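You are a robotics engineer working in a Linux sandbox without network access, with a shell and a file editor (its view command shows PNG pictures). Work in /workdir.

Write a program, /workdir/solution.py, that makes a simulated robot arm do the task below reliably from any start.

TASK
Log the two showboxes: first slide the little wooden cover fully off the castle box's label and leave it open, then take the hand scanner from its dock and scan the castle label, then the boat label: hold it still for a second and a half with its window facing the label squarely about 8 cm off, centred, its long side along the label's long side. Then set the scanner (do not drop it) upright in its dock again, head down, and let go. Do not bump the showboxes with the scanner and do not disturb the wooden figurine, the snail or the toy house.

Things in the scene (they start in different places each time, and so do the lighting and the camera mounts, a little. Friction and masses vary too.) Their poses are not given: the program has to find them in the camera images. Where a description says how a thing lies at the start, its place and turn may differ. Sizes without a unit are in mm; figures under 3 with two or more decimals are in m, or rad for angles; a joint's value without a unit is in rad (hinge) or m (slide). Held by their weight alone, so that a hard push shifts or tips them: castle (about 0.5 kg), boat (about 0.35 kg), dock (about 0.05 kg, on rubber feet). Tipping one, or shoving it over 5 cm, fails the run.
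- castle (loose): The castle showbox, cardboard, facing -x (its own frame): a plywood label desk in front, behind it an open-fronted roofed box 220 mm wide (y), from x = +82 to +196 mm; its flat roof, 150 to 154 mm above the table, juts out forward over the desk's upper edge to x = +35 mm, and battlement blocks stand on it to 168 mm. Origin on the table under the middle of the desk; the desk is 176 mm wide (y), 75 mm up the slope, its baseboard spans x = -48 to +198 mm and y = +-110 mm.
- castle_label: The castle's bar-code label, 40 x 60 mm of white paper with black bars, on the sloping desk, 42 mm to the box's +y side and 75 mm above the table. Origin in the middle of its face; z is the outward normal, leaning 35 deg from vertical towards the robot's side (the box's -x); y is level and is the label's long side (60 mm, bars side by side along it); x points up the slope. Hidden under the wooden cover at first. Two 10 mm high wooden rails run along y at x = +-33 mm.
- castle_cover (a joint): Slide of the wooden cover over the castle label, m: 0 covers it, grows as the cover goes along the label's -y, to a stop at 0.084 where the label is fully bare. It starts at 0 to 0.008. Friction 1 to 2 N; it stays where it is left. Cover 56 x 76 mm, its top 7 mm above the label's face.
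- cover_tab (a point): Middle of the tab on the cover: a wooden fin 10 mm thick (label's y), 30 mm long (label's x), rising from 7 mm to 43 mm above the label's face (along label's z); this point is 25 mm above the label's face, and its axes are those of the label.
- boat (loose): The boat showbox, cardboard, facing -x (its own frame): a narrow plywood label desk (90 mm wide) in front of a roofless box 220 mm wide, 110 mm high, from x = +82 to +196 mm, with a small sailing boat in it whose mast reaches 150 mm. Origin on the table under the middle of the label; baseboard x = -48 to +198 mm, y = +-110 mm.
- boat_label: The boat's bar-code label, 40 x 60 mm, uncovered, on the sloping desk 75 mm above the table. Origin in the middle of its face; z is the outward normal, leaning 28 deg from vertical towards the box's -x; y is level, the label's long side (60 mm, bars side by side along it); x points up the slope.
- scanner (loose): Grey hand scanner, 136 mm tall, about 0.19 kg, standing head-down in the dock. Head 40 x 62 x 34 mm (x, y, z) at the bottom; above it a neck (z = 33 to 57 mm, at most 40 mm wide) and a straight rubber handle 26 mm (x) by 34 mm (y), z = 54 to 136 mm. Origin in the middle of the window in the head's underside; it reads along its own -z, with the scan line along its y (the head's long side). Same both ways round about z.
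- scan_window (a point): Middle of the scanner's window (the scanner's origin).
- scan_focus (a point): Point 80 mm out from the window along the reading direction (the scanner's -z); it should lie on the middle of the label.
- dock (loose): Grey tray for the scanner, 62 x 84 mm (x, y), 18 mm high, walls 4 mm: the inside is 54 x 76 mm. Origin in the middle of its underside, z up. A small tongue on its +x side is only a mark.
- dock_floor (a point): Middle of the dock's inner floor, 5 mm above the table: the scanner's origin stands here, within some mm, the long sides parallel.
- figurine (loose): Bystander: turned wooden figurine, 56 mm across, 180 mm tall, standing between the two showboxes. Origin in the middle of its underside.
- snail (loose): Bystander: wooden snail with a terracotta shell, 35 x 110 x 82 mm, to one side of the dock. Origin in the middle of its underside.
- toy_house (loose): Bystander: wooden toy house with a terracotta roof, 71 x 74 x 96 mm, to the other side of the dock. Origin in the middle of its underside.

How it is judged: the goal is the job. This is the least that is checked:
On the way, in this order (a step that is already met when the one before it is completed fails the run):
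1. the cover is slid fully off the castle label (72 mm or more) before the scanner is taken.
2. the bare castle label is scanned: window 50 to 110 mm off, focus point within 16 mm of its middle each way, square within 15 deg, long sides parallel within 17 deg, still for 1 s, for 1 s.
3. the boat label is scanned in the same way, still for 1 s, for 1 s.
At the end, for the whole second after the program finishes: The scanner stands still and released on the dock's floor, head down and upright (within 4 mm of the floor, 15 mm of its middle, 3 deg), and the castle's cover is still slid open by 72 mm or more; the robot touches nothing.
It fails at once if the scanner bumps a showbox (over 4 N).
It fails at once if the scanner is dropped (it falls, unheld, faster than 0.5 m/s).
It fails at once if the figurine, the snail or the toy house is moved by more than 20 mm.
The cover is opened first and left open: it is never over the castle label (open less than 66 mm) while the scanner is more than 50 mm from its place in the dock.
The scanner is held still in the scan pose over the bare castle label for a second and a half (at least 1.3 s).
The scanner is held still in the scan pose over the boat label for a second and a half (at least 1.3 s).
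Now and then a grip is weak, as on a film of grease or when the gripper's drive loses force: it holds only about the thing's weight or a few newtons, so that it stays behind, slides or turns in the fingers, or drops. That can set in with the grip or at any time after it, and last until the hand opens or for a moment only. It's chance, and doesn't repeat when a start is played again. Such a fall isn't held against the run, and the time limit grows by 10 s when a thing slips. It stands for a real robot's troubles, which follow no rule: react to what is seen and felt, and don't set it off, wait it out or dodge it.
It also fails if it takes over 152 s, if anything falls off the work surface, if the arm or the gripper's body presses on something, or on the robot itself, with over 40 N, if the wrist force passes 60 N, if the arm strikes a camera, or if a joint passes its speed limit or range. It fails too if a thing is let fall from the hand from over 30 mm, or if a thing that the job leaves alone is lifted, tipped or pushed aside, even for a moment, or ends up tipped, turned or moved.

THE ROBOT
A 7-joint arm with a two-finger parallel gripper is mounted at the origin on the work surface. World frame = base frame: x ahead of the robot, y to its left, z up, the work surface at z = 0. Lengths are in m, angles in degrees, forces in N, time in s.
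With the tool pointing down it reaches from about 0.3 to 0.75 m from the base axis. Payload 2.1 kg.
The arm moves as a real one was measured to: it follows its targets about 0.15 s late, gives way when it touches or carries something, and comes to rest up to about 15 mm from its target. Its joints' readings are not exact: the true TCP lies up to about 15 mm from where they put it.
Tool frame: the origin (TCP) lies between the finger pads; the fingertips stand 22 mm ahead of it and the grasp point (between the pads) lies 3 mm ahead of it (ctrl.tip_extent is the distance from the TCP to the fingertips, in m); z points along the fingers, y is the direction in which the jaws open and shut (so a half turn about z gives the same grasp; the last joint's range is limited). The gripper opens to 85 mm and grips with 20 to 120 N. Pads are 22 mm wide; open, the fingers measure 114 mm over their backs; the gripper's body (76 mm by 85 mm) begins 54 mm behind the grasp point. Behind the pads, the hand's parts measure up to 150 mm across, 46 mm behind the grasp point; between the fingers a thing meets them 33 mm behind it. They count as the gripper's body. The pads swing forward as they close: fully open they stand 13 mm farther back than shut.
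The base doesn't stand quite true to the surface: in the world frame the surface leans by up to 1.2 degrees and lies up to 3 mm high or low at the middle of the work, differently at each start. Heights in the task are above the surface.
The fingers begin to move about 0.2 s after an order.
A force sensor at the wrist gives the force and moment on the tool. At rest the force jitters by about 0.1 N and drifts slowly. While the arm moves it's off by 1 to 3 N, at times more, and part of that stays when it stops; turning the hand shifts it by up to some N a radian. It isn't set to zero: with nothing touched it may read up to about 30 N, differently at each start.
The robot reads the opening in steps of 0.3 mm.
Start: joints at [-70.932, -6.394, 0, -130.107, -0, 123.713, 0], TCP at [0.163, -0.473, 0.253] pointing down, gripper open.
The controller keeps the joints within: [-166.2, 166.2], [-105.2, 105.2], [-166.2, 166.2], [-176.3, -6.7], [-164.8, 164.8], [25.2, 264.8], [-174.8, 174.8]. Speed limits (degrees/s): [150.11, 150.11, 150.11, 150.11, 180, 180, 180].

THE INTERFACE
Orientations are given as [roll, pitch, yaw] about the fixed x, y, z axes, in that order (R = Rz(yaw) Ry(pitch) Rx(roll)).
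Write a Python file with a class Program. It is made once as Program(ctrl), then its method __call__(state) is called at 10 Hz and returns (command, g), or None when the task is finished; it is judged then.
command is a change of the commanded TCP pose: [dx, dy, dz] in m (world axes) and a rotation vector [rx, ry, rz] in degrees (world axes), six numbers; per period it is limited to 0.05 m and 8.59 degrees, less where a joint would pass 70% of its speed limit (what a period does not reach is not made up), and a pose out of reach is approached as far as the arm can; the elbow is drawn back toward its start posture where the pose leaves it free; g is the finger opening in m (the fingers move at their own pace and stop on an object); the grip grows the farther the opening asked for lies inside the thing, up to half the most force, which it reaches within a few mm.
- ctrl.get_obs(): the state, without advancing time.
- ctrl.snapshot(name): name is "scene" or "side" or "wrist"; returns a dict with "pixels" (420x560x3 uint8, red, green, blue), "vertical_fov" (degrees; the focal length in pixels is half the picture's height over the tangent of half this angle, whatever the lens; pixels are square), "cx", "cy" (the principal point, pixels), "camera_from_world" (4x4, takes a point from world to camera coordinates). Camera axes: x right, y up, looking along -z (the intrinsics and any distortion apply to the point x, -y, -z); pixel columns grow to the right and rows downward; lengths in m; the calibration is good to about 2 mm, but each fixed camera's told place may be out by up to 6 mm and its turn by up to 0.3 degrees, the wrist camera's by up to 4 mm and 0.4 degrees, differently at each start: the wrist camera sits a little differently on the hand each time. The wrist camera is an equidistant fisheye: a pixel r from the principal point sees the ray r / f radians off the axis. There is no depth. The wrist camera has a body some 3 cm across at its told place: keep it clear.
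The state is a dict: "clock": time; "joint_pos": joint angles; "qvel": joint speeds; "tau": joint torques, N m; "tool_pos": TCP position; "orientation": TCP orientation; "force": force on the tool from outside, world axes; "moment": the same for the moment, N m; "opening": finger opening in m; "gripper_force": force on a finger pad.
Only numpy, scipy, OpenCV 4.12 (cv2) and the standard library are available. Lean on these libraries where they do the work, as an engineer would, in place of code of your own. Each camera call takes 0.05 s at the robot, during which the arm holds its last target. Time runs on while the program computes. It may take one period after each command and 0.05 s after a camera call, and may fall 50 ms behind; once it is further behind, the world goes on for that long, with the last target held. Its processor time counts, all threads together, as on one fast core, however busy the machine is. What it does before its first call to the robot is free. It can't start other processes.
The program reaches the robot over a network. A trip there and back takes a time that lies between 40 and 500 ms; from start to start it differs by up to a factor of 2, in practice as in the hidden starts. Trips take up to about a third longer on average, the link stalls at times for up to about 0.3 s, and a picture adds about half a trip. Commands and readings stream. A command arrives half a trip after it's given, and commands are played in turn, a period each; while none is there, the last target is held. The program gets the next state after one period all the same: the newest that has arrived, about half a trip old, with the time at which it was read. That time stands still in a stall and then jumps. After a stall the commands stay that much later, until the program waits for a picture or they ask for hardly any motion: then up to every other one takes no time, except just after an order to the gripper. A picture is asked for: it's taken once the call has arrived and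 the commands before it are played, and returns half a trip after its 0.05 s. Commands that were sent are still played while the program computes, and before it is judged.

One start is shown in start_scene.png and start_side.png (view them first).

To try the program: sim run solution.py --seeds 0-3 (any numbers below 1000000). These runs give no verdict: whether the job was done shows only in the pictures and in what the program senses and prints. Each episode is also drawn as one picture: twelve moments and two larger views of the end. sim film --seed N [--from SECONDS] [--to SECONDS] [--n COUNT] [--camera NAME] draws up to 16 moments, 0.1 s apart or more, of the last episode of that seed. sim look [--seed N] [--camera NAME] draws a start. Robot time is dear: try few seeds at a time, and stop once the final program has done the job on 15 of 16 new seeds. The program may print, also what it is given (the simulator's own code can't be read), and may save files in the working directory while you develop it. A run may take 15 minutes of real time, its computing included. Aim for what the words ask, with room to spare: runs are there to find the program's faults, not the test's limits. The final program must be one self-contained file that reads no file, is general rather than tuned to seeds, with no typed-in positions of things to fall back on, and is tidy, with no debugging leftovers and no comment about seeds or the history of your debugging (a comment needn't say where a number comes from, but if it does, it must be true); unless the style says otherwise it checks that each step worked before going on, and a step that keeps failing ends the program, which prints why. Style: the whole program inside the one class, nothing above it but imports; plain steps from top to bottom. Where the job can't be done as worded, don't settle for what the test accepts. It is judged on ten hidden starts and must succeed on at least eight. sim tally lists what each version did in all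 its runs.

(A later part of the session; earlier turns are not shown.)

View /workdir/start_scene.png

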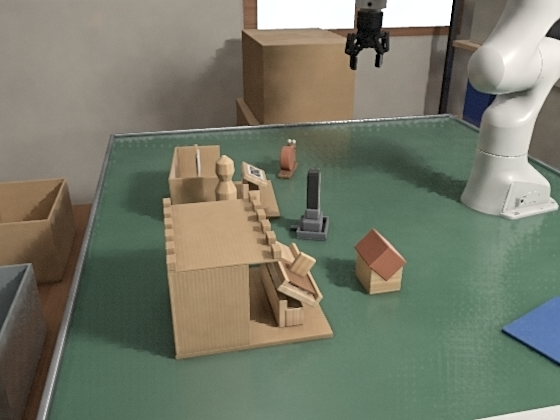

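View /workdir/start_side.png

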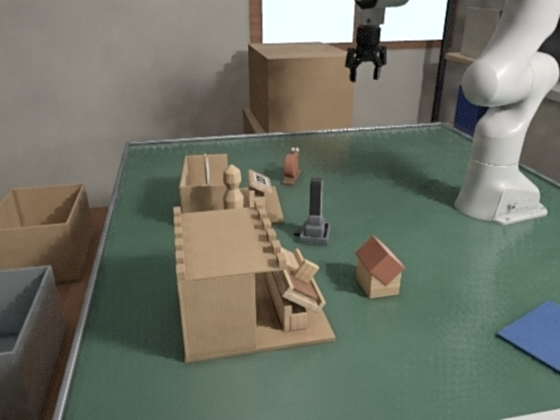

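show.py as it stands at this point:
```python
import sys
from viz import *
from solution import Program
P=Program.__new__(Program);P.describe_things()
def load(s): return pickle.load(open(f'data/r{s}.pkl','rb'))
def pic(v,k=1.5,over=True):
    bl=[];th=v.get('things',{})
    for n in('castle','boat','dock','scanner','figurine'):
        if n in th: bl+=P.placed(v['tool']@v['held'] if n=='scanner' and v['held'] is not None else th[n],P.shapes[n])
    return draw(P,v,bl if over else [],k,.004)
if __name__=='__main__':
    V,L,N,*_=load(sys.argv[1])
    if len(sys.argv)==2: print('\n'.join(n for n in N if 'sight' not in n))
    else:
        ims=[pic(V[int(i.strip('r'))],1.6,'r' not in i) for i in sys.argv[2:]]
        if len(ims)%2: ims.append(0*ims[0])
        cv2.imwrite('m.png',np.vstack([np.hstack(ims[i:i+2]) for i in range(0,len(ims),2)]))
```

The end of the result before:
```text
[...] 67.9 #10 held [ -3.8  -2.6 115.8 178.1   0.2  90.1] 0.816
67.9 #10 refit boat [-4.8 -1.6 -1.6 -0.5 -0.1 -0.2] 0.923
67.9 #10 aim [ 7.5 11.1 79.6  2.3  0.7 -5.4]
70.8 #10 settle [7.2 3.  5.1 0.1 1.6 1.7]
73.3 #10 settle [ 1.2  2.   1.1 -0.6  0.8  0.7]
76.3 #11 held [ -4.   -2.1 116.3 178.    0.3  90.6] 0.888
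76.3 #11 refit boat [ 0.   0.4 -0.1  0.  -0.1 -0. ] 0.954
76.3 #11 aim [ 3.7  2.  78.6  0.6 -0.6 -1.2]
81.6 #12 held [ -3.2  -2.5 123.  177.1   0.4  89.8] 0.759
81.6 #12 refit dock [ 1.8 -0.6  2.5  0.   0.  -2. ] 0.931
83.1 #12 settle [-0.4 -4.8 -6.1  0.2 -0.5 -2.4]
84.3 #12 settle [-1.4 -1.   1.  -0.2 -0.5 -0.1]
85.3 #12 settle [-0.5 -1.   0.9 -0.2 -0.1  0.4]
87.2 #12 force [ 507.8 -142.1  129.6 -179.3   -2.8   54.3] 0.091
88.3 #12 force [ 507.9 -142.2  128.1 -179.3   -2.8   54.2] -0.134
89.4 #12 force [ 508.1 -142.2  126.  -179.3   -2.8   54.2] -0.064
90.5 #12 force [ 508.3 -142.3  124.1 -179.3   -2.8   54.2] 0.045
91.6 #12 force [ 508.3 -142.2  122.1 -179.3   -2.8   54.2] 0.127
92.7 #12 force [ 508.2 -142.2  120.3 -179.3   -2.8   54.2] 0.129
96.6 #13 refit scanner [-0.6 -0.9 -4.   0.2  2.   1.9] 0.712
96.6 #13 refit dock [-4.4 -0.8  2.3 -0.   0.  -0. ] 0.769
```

```bash
cd /workdir; python3 show.py 6 3 4r 5r 6 7 11 12r 13r
```

View /workdir/m.png

View /workdir/pics/film_11_6.png

```text
Traceback (most recent call last):
  File "/workdir/show.py", line 15, in <module>
    ims=[pic(V[int(i.strip('r'))],1.6,'r' not in i) for i in sys.argv[2:]]
         ~~~^^^^^^^^^^^^^^^^^^^^^^^^^^^^^^^^^^^^^^^
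  File "/workdir/show.py", line 10, in pic
    return draw(P,v,bl if over else [],k,.004)
  File "/workdir/viz.py", line 10, in draw
    p,_=P.outline(blocks,sp);p=p[~P.hidden(v['eye'],p,blocks+(v['hand'] if hand else []))]
                                  ^^^^^^^^
AttributeError: 'Program' object has no attribute 'hidden'
```

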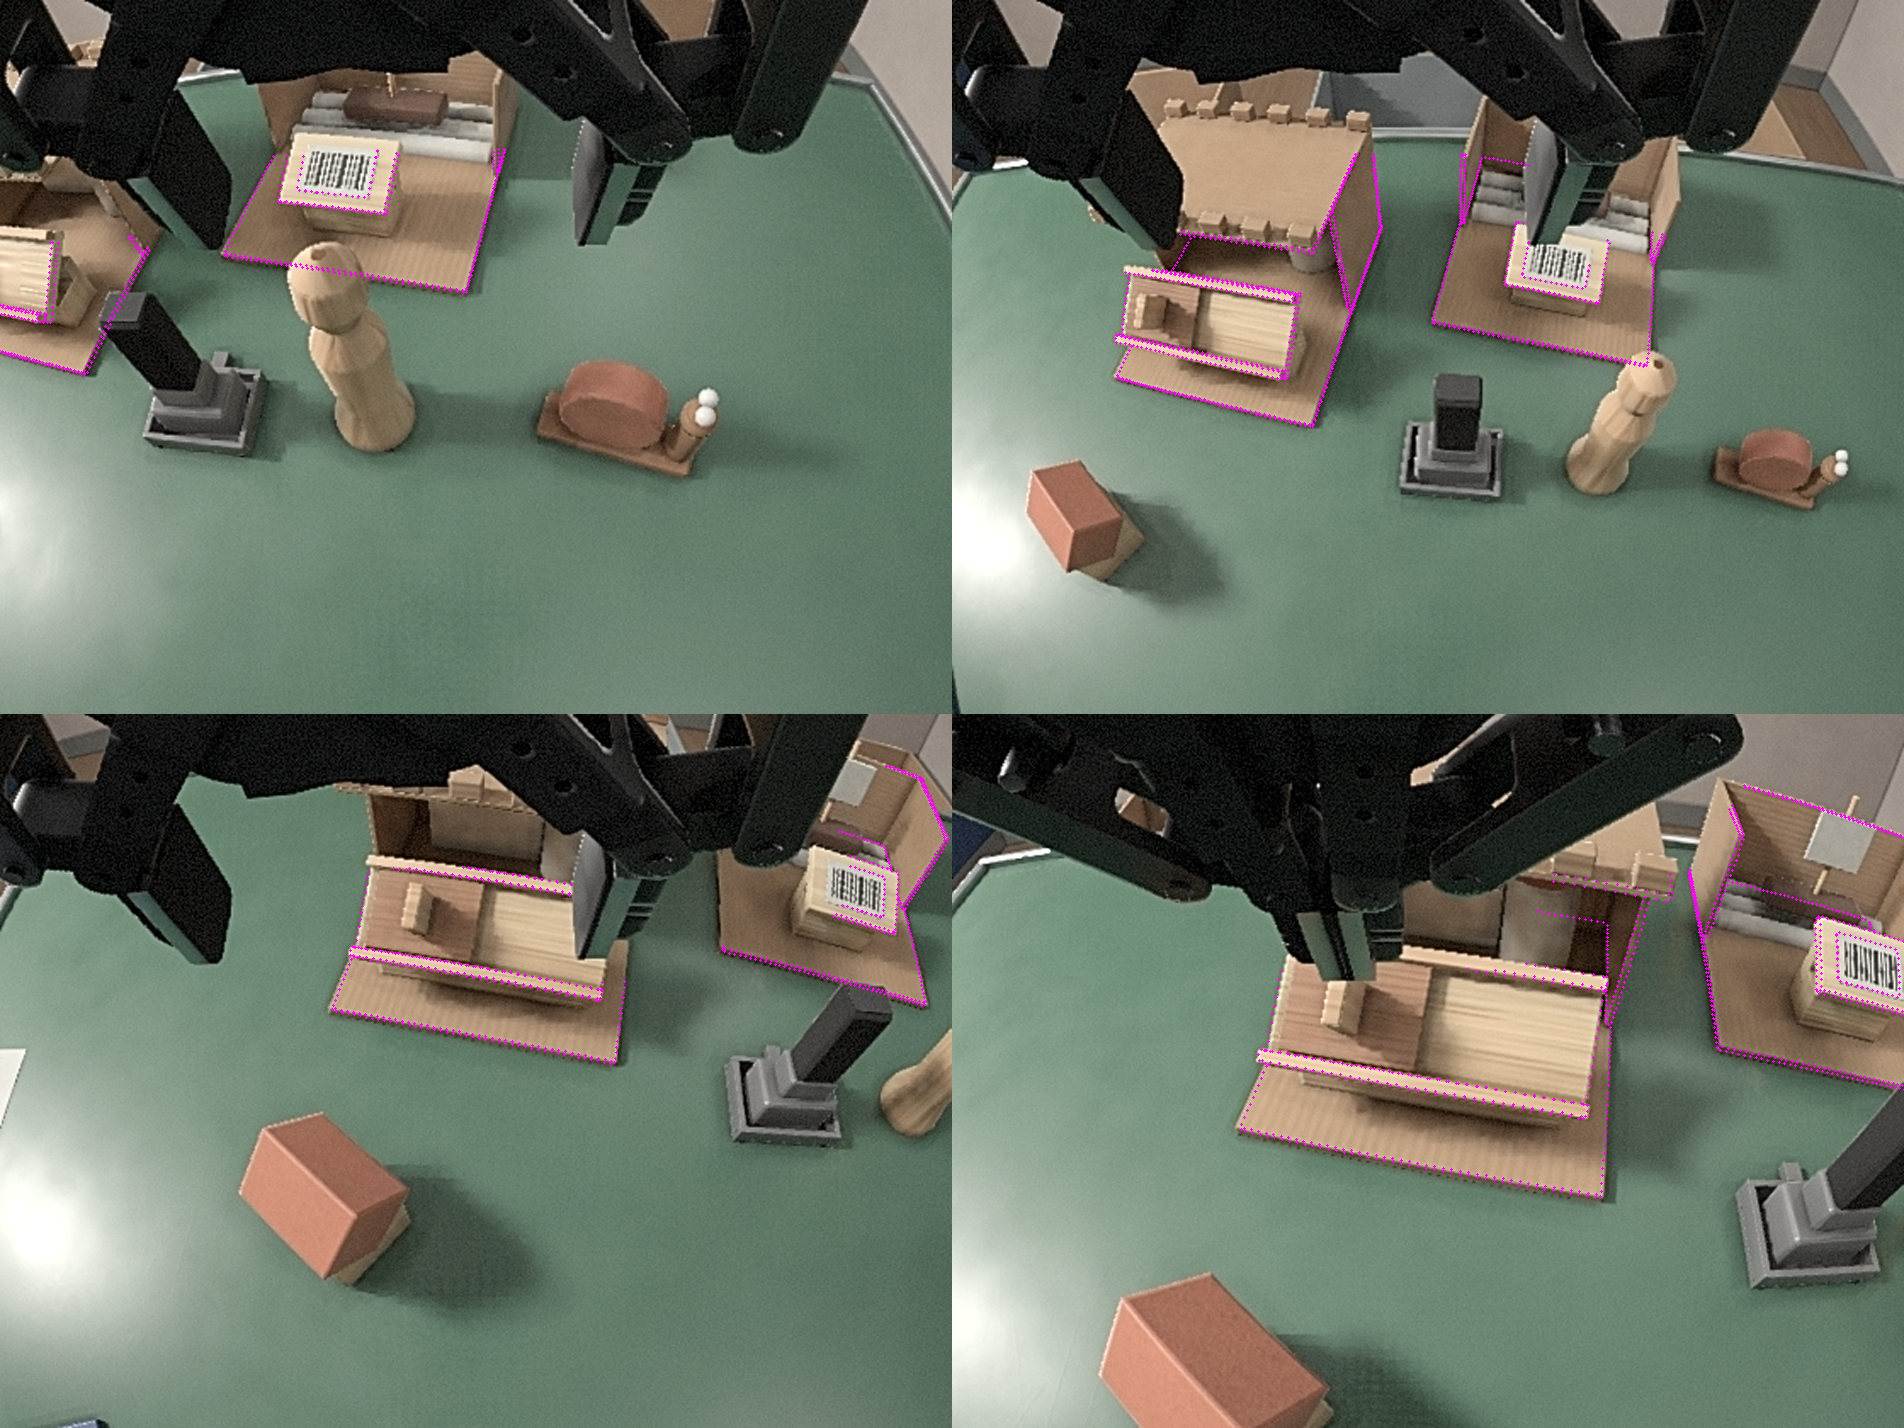

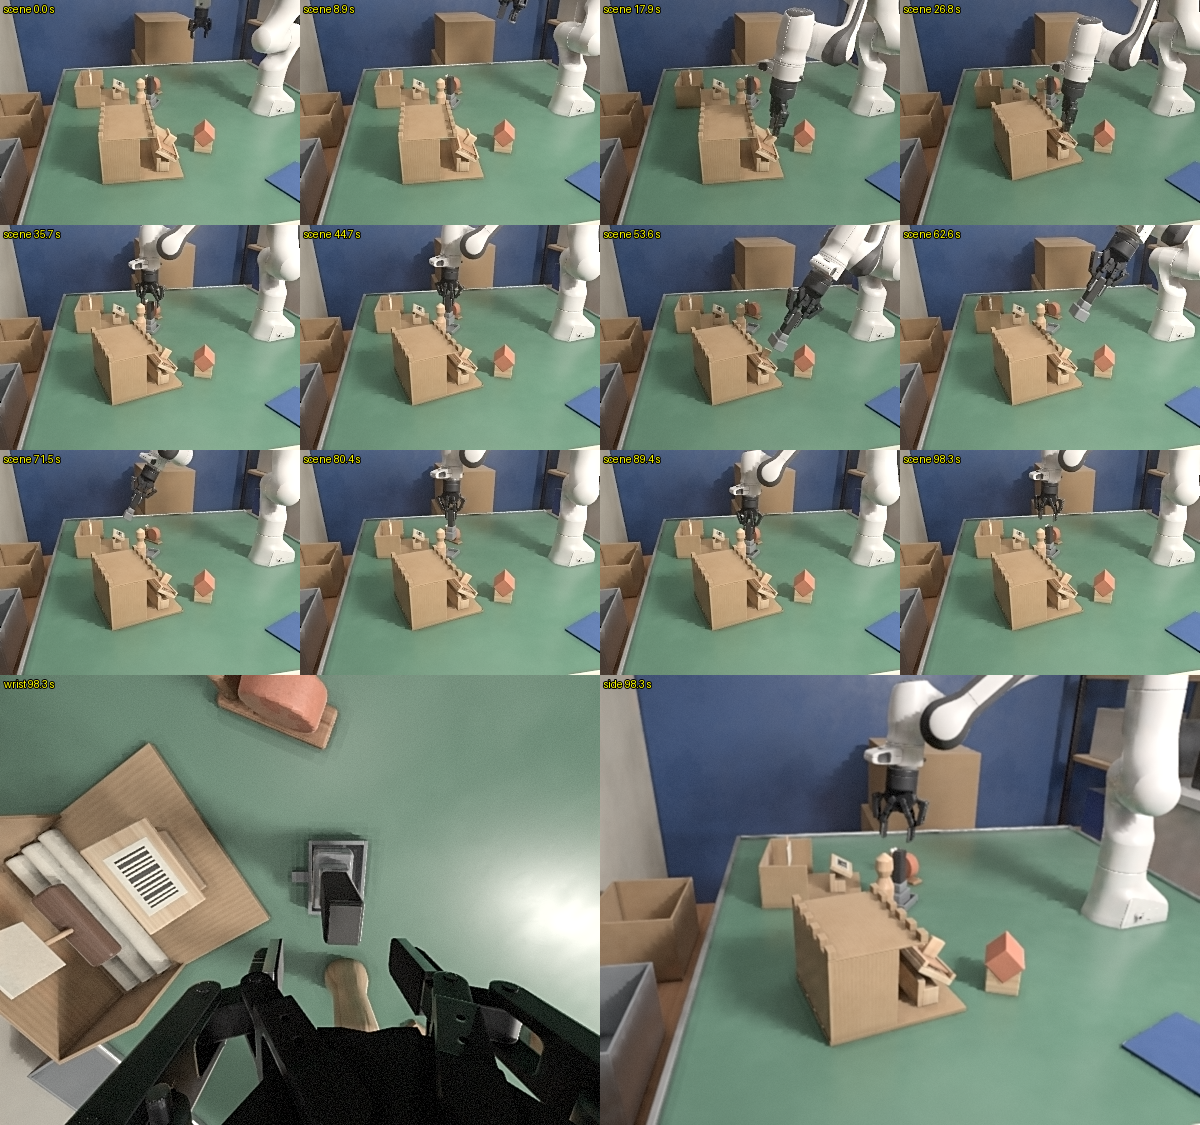

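```bash
cd /workdir; sed -i "s/p=p\[~P.hidden.*/p=p[P.visible(v,p,blocks)]/" viz.py; python3 show.py 6 3 4r 5r 6 7 11 12r 13r; python3 - <<'E'
from show import *
V,L,N,*_=load(6)
f0=[l for l in L if l[0]['clock']<20][-1][0]['force']
for st,T,g,t in L:
    c=st['clock']
    if 20<c<26.5 or 40<c<44: print('%.1f'%c,fmt(t),st['force']-f0,round(st['opening']*1000,1),round(st['gripper_force'],1))
E
```

View /workdir/m.png

```text
20.0 [527.4 328.2 152.6 179.1  -8.8  -3.7] [0.1 0.1 0.2] 40.0 0.0
20.1 [527.4 328.1 152.6 179.1  -8.8  -3.7] [0.2 0.2 0.1] 40.0 0.0
20.1 [527.4 328.1 152.6 179.1  -8.8  -3.7] [0.1 0.3 0.2] 40.0 0.0
20.3 [527.2 327.8 151.9 179.   -8.8  -3.7] [-0.1  0.2  0.4] 40.0 0.0
20.4 [526.5 327.4 148.9 178.9  -8.7  -3.6] [0.2 0.4 1.1] 40.0 0.0
20.5 [525.9 327.  142.  178.9  -8.6  -3.6] [-0.  -0.3  0.9] 40.0 0.0
20.6 [525.8 327.  136.1 178.9  -8.5  -3.5] [-0.4  0.1  0. ] 40.0 0.0
20.7 [526.  327.1 129.  179.   -8.5  -3.5] [ 0.2 -0.2  0.1] 40.0 0.0
20.8 [526.3 327.3 124.3 179.   -8.5  -3.5] [-0.2 -0.4  0.5] 40.0 0.0
20.9 [526.4 327.3 121.2 179.   -8.5  -3.5] [-0.   0.1  0.3] 40.0 0.0
21.0 [526.4 327.5 117.2 179.   -8.5  -3.5] [-0.1 -0.6 -0.3] 40.0 0.0
21.1 [526.6 327.6 115.8 179.   -8.5  -3.5] [ 0.1 -0.1 -0.2] 40.0 0.0
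21.2 [526.8 327.6 115.7 179.   -8.6  -3.5] [0.2 0.  0.2] 40.0 0.0
21.3 [526.9 327.6 115.8 179.   -8.6  -3.5] [ 0.1 -0.   0.1] 40.0 0.0
21.4 [526.9 327.6 115.8 179.   -8.6  -3.5] [ 0.3 -0.1  0.2] 40.0 0.0
21.5 [527.  327.6 115.8 179.   -8.6  -3.5] [ 0.1 -0.1  0.1] 40.0 0.0
21.6 [527.  327.5 115.8 179.   -8.6  -3.4] [ 0.2 -0.1  0. ] 40.0 0.0
21.7 [527.  327.5 115.8 179.   -8.6  -3.4] [ 0.  -0.1  0.3] 40.0 0.0
21.8 [527.1 327.5 115.8 179.   -8.7  -3.4] [ 0.1 -0.   0.1] 40.0 0.0
21.9 [527.1 327.4 115.8 179.   -8.7  -3.4] [0.1 0.2 0.3] 40.0 0.0
22.0 [527.1 327.4 115.8 178.9  -8.7  -3.4] [0.2 0.  0.1] 40.0 0.0
22.1 [527.3 327.2 115.9 178.9  -8.7  -3.4] [-0.1  0.1  0.2] 40.0 0.0
22.2 [527.7 326.5 115.9 178.9  -8.7  -3.5] [-0.2  0.2  0.3] 40.0 0.0
22.3 [528.  325.6 115.7 178.9  -8.7  -3.6] [-0.4  0.2 -0.1] 40.0 0.0
22.4 [528.5 323.8 115.  178.8  -8.7  -3.7] [ 0.   0.1 -0.1] 40.0 0.0
22.5 [528.8 322.4 114.4 178.8  -8.7  -3.8] [-0.1  0.2 -0. ] 40.0 0.0
22.6 [529.2 320.2 113.4 178.8  -8.8  -4. ] [ 0.2  0.2 -0. ] 40.0 0.0
22.7 [529.9 317.  112.2 178.7  -8.8  -4.2] [ 0.1  0.5 -0.1] 40.0 0.0
22.8 [530.2 313.8 111.5 178.7  -8.9  -4.4] [ 0.4  0.7 -0.3] 40.0 0.0
22.9 [530.1 310.4 111.5 178.6  -8.9  -4.6] [-0.4  1.3 -1.1] 40.0 0.6
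23.0 [529.6 308.6 111.5 178.7  -9.   -4.8] [ 0.1  1.9 -0.5] 40.0 0.5
23.1 [528.9 304.5 111.5 178.7  -9.   -5. ] [-0.5  1.2 -0.9] 40.0 0.6
23.2 [528.5 299.7 111.5 178.7  -9.   -5.2] [-0.   1.  -0.8] 40.0 0.6
23.3 [528.3 295.2 111.5 178.7  -9.   -5.3] [-0.2  1.4 -0.6] 40.0 0.5
23.4 [528.1 290.7 111.5 178.7  -9.   -5.3] [-0.3  1.2 -1.4] 40.0 0.5
23.5 [527.8 285.3 111.5 178.7  -9.   -5.4] [-0.1  0.7 -0.6] 40.0 0.5
23.6 [527.5 281.5 111.6 178.7  -9.   -5.4] [ 0.2  0.6 -0.8] 40.0 0.5
23.7 [527.1 276.6 111.6 178.7  -8.9  -5.4] [-0.4  0.7 -0.9] 40.0 0.5
23.8 [526.8 272.2 111.6 178.7  -8.9  -5.4] [-0.4  1.4 -1.2] 40.0 0.5
23.9 [526.6 268.3 111.7 178.7  -8.9  -5.4] [ 0.   1.2 -0.8] 40.0 0.5
24.0 [526.2 263.7 111.9 178.7  -8.9  -5.4] [ 0.4  1.1 -1.1] 40.0 0.5
24.1 [525.9 259.9 112.  178.7  -8.9  -5.4] [ 0.3  0.6 -0.8] 40.0 0.5
24.2 [525.6 256.4 112.1 178.7  -8.9  -5.4] [ 0.   0.8 -1.1] 40.0 0.5
24.3 [525.3 253.3 112.2 178.8  -8.9  -5.4] [ 0.1  1.  -0.5] 40.0 0.5
24.4 [525.1 250.8 112.3 178.8  -8.9  -5.4] [-0.1  0.9 -1.2] 40.0 0.5
24.5 [524.9 248.3 112.4 178.8  -8.9  -5.4] [-0.1  1.  -0.8] 40.0 0.4
24.6 [524.3 243.7 112.8 178.8  -9.   -5.4] [ 0.   1.4 -0.7] 40.0 0.4
25.9 [524.3 243.7 112.8 178.8  -9.   -5.4] [ 0.   1.  -0.9] 40.0 0.5
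26.0 [524.3 243.7 112.8 178.8  -9.   -5.4] [ 0.2  1.2 -0.8] 40.0 0.5
26.1 [524.3 243.7 112.8 178.8  -9.   -5.4] [ 0.2  1.  -0.7] 40.0 0.5
26.2 [524.3 243.7 112.8 178.8  -9.   -5.4] [ 0.1  1.1 -0.8] 40.0 0.5
26.3 [524.3 243.7 112.8 178.8  -9.   -5.4] [ 0.1  1.2 -0.8] 40.0 0.5
26.4 [524.3 243.7 112.8 178.8  -9.   -5.4] [ 0.   1.2 -0.9] 40.0 0.5
26.4 [524.3 243.7 112.8 178.8  -9.   -5.4] [ 0.1  1.1 -0.7] 40.0 0.5
40.1 [ 507.6 -129.8  111.  -179.7   -0.2   55.8] [-0.4 -1.   0.1] 60.0 0.0
40.2 [ 507.6 -129.9  111.  -179.8   -0.2   55.8] [-0.4 -1.   0.2] 60.0 0.0
40.3 [ 507.6 -129.9  111.  -179.8   -0.1   55.8] [-0.3 -1.   0.2] 60.0 0.0
40.4 [ 507.6 -130.   111.  -179.8   -0.1   55.8] [-0.4 -0.9  0. ] 60.0 0.0
40.5 [ 507.6 -130.   111.  -179.8   -0.1   55.8] [-0.4 -0.9  0. ] 60.0 0.0
40.6 [ 507.6 -130.   111.  -179.8   -0.1   55.8] [-0.4 -0.9  0.1] 60.0 0.0
40.6 [ 507.6 -130.   111.  -179.8   -0.1   55.8] [-0.3 -0.9  0.1] 60.0 0.0
40.8 [ 507.6 -130.   111.  -179.8   -0.1   55.8] [-0.5 -0.8 -0. ] 60.0 0.0
40.9 [ 507.6 -130.   111.  -179.8   -0.1   55.8] [-0.4 -0.9 -0.1] 54.2 0.0
41.0 [ 507.6 -130.   111.  -179.8   -0.1   55.8] [-0.4 -0.9 -0. ] 39.3 0.0
41.1 [ 507.7 -130.   111.1 -179.8   -0.2   55.8] [-2.3  0.2  5.5] 25.4 58.0
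41.2 [ 507.6 -129.9  111.3 -179.8   -0.2   55.9] [-0.6 -1.   0.3] 25.4 58.6
41.3 [ 507.6 -129.9  111.3 -179.8   -0.2   55.9] [-0.3 -1.2  0.7] 25.4 58.7
41.4 [ 507.6 -129.9  111.3 -179.8   -0.2   55.9] [-0.2 -1.1  0.8] 25.4 58.6
41.5 [ 507.6 -129.9  111.3 -179.8   -0.2   55.9] [-0.3 -1.1  1. ] 25.4 58.7
41.6 [ 507.6 -129.9  111.3 -179.8   -0.2   55.9] [-0.4 -1.2  0.8] 25.4 58.7
41.7 [ 507.6 -129.9  111.3 -179.8   -0.2   55.9] [-0.3 -1.1  0.9] 25.4 58.7
41.8 [ 507.6 -129.9  111.3 -179.8   -0.2   55.9] [-0.3 -1.1  1. ] 25.4 58.7
41.8 [ 507.6 -129.9  111.3 -179.8   -0.2   55.9] [-0.3 -1.2  1. ] 25.4 58.7
42.0 [ 507.6 -129.9  111.3 -179.8   -0.2   55.9] [-0.3 -1.1  1.1] 25.4 58.7
42.0 [ 507.7 -129.9  111.3 -179.8   -0.2   55.9] [-0.3 -1.1  0.4] 25.4 58.7
42.1 [ 507.7 -129.9  111.4 -179.8   -0.2   55.9] [-0.4 -1.1 -1.6] 25.4 58.5
42.3 [ 508.1 -130.   112.4 -179.9   -0.2   55.9] [-0.4 -1.  -2.4] 25.4 58.4
42.4 [ 509.5 -130.2  115.7  179.8   -0.4   55.9] [-0.  -1.3 -2. ] 25.4 58.4
42.4 [ 510.7 -130.4  118.8  179.4   -0.5   55.9] [-0.7 -1.3 -1.9] 25.4 58.4
42.6 [ 513.3 -130.8  125.4  178.8   -0.8   55.9] [-0.  -0.6 -2.6] 25.4 58.4
42.7 [ 514.3 -131.   129.7  178.5   -0.9   55.9] [ 0.2 -1.6 -2.1] 25.4 58.4
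42.8 [ 513.6 -130.6  136.6  178.5   -0.9   55.9] [ 0.1 -0.9 -1.9] 25.4 58.4
43.9 [ 513.6 -130.6  136.6  178.5   -0.9   55.9] [ 0.  -1.1 -2.1] 25.4 58.4
44.0 [ 513.6 -130.6  136.6  178.5   -0.9   55.9] [-0.  -1.1 -1.8] 25.4 58.4
```

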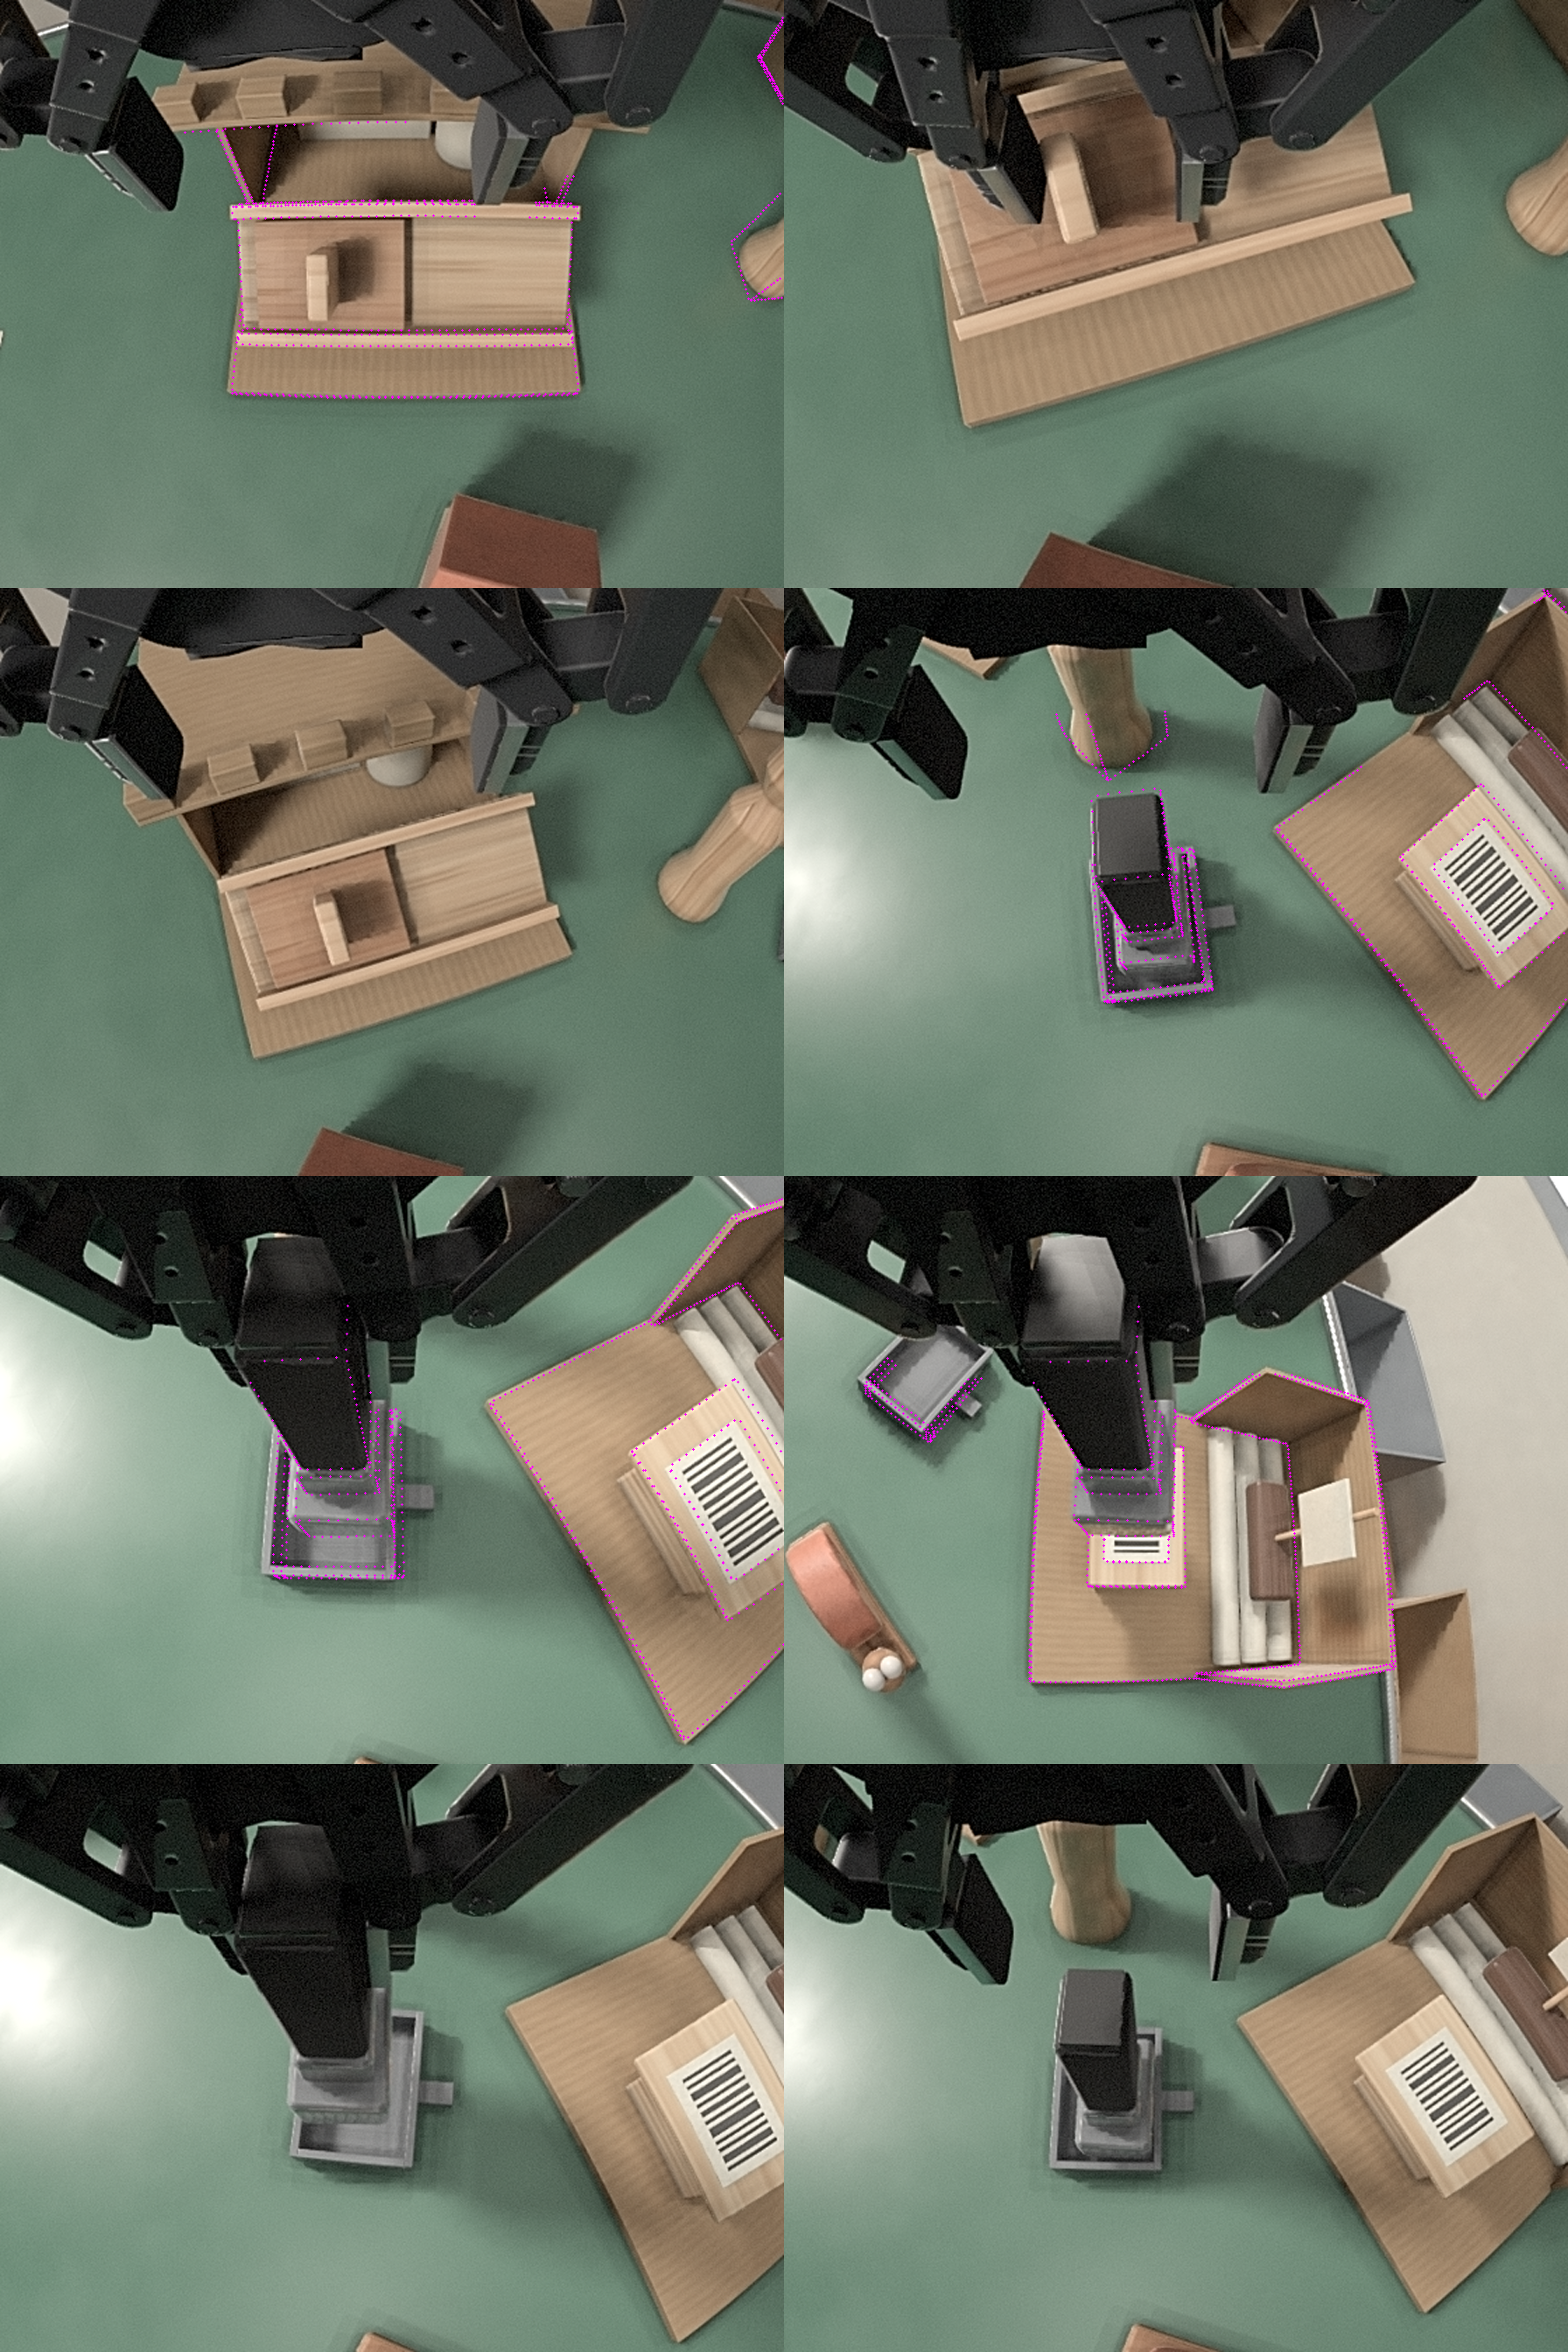

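```bash
cd /workdir; python3 - <<'E'
from show import *
V,L,N,*_=load(6)
C=pickle.load(open('data/close4.pkl','rb'))[0]
def z(p,x,y,w,k): 
    im=p['pixels'][::-1,::-1,::-1][y:y+int(w*1.5),x:x+w];return cv2.resize((255*(im/255)**.6).astype(np.uint8),(600,900),interpolation=cv2.INTER_CUBIC)
cv2.imwrite('m.png',np.vstack([np.hstack([z(V[11],145,20,170,4),z(V[8],145,20,170,4),z(V[6],190,135,120,4)]),np.hstack([z(C[2],55,150,110,4),z(C[5],450,185,110,4),z(C[3],255,200,80,4)])]))
# friction regression
A=[];b=[]
for f in ['close4','sv5']:
  lg=pickle.load(open(f'data/{f}.pkl','rb'))[1]
  for st,p,r in lg[::3]:
    T=P.pose(p,np.degrees(r));F=P.joint_frames(st['joint_pos']);t=F[-1];ax=F[:-1,:3,2]
    J=np.c_[np.cross(ax,t[:3,3]-F[:-1,:3,3]),ax].T
    e=np.r_[p-t[:3,3],np.radians(P.turn(T@np.linalg.inv(t)))]
    if f=='close4': print('%.1f'%st['clock'],st['qvel'],np.array2string(np.degrees(np.linalg.pinv(J)@e),precision=2))
E
```

View /workdir/m.png

```text
0.0 [ 0.  0.  0. -0.  0.  0. -0.] [ 0.  0.  0.  0.  0. -0. -0.]
1.4 [ 0.   0.   0.  -0.   0.   0.   0.1] [ 0.69 -2.44  0.31 -1.28  0.47 -0.37 -3.45]
1.7 [ 0. -0.  0. -0.  0. -0.  0.] [  2.39  -8.45   1.08  -4.43   1.64  -1.28 -11.97]
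2.0 [  5.1  -9.9   2.2  -1.8  -0.   -0.  -16.5] [  4.17 -14.82   1.45  -7.89   3.47  -2.64 -20.56]
2.3 [  9.6 -23.1   0.9  -8.2   5.7  -7.9 -31.4] [  5.87 -15.55   0.32  -7.13   4.61  -4.12 -23.47]
2.6 [ 12.  -21.7   0.   -4.9   6.   -9.5 -34.2] [  6.21 -11.37  -0.86  -3.71   3.83  -4.59 -19.42]
2.9 [ 10.7 -15.6   0.1  -1.1   4.5  -8.8 -28.2] [  4.11  -5.57  -1.06  -1.56   2.46  -2.87 -10.95]
3.2 [  6.9  -6.5  -2.3  -0.    1.5  -3.9 -14.6] [ 3.66 -2.21  1.02 -3.53  2.95  1.5  -3.75]
3.5 [ 4.1 -0.1  0.  -2.6  2.3  0.  -2.8] [ 6.58 -2.33  4.36 -7.5   5.29  6.09 -1.74]
3.8 [13.9  0.   8.2 -8.7  7.7  8.9 -0.1] [ 8.29 -1.02  6.23 -8.53  6.43 11.03 -1.48]
4.1 [16.6  3.3  8.7 -9.5  8.7 18.5  0. ] [ 7.69  2.68  5.62 -4.95  5.94 11.09 -1.69]
4.4 [17.  11.3  6.9 -3.2  6.2 19.   0. ] [ 4.19  3.39  2.78 -1.25  3.32  6.99 -1.73]
4.7 [10.6  8.5  0.6 -0.   1.3 10.8  0. ] [ 1.1   0.86  0.22 -0.36  1.26  2.54 -1.41]
5.0 [ 0.8  0.2 -1.1 -0.1 -0.   0.9  0. ] [ 0.43 -0.12 -0.37 -0.34  0.89  1.19 -1.21]
6.0 [ 0.  -0.  -0.  -0.   0.  -0.   0.1] [ 0.39 -1.28  0.61 -0.77 -0.03  0.57  0.39]
6.3 [ 0. -0.  0.  0. -0.  0. -0.] [ 1.66 -6.75  2.97 -2.54  0.17 -2.56  4.33]
6.6 [ 8.1 -4.1  0.   0.  -0.  -0.   0.9] [  2.99 -14.22   6.17  -4.87   0.18  -7.04  10.35]
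6.9 [ 10.6 -20.5   7.8  -2.9  -0.  -14.6  19.1] [  3.47 -17.23   8.38  -4.69   0.12 -10.81  14.23]
7.2 [ 12.8 -22.2  10.1  -0.   -0.1 -17.9  24.3] [  3.38 -12.02   7.6   -0.43   1.32 -10.32  12.5 ]
7.5 [ 14.  -16.    8.2   2.4  -0.1 -13.7  23.2] [ 2.01 -5.34  5.02  2.54  1.17 -7.74  8.41]
7.8 [11.2 -4.6  2.6  6.   0.  -8.9 15.7] [ 0.07 -0.76  1.72  1.77 -0.05 -3.58  3.32]
8.1 [ 4.3  0.  -1.   0.  -4.7 -0.   5.7] [-0.47  0.05  0.24  0.81 -0.43 -2.12  1.17]
9.1 [-0.   0.1 -0.  -0.  -0.1  0.   0.1] [-0.29  0.3   0.56  0.52 -0.14 -1.31  1.27]
9.4 [ 0.  0.  0. -0. -0. -0. -0.] [ 0.87  0.22  3.61 -1.51  1.13  0.96  4.3 ]
9.7 [ 6.6  1.6 -0.  -0.  -0.9 -0.   6.6] [ 2.77  0.17  8.68 -5.    3.22  5.03  9.32]
10.0 [13.   4.3 10.3 -5.6 -0.   5.2 19.8] [ 3.84  1.62 12.33 -6.77  4.37 10.27 12.9 ]
10.3 [13.4  9.9 16.3 -6.6 -0.  18.  26. ] [ 3.33  5.45 12.28 -3.65  3.97 11.04 13.17]
10.6 [11.2 16.7 15.9 -0.9  0.  18.6 26.1] [ 1.25  7.29  9.64 -0.09  1.49  8.73 10.72]
10.9 [ 8.7 16.2  9.2  0.  -7.  16.2 22.5] [-0.6   4.38  4.42  1.45 -0.86  3.67  5.53]
11.2 [ 5.8 10.   0.1  4.  -7.3  4.3 11.4] [-0.7   1.34  1.11  0.98 -0.72  0.84  2.01]
11.5 [ 6.3  0.3 -6.9  0.  -4.5 -0.   2.7] [-0.37  0.4   0.36  0.39 -0.18  0.56  1.09]
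12.5 [ 0. -0.  0.  0. -0. -0. -0.] [-2.21  4.22  1.5  -0.55 -3.05  8.11  2.53]
12.8 [ 1.4  2.  -2.  -0.  -4.9  4.   2.9] [-5.23 10.38  3.3  -2.06 -7.64 20.43  4.83]
13.1 [ -0.3  21.6  -3.1  -1.7 -19.9  31.5  12.3] [-5.36  9.9   3.11 -1.09 -8.77 17.77  6.15]
13.4 [ -9.1  24.8  -0.   -0.1 -35.1  34.3  24.1] [-2.49  3.57  1.48  0.77 -5.38  5.21  4.84]
13.8 [ 0.1 -0.4  0.2  2.2 -2.9  0.1  2.2] [-0.46 -0.04  0.37  0.33 -1.23  0.5   1.83]
```

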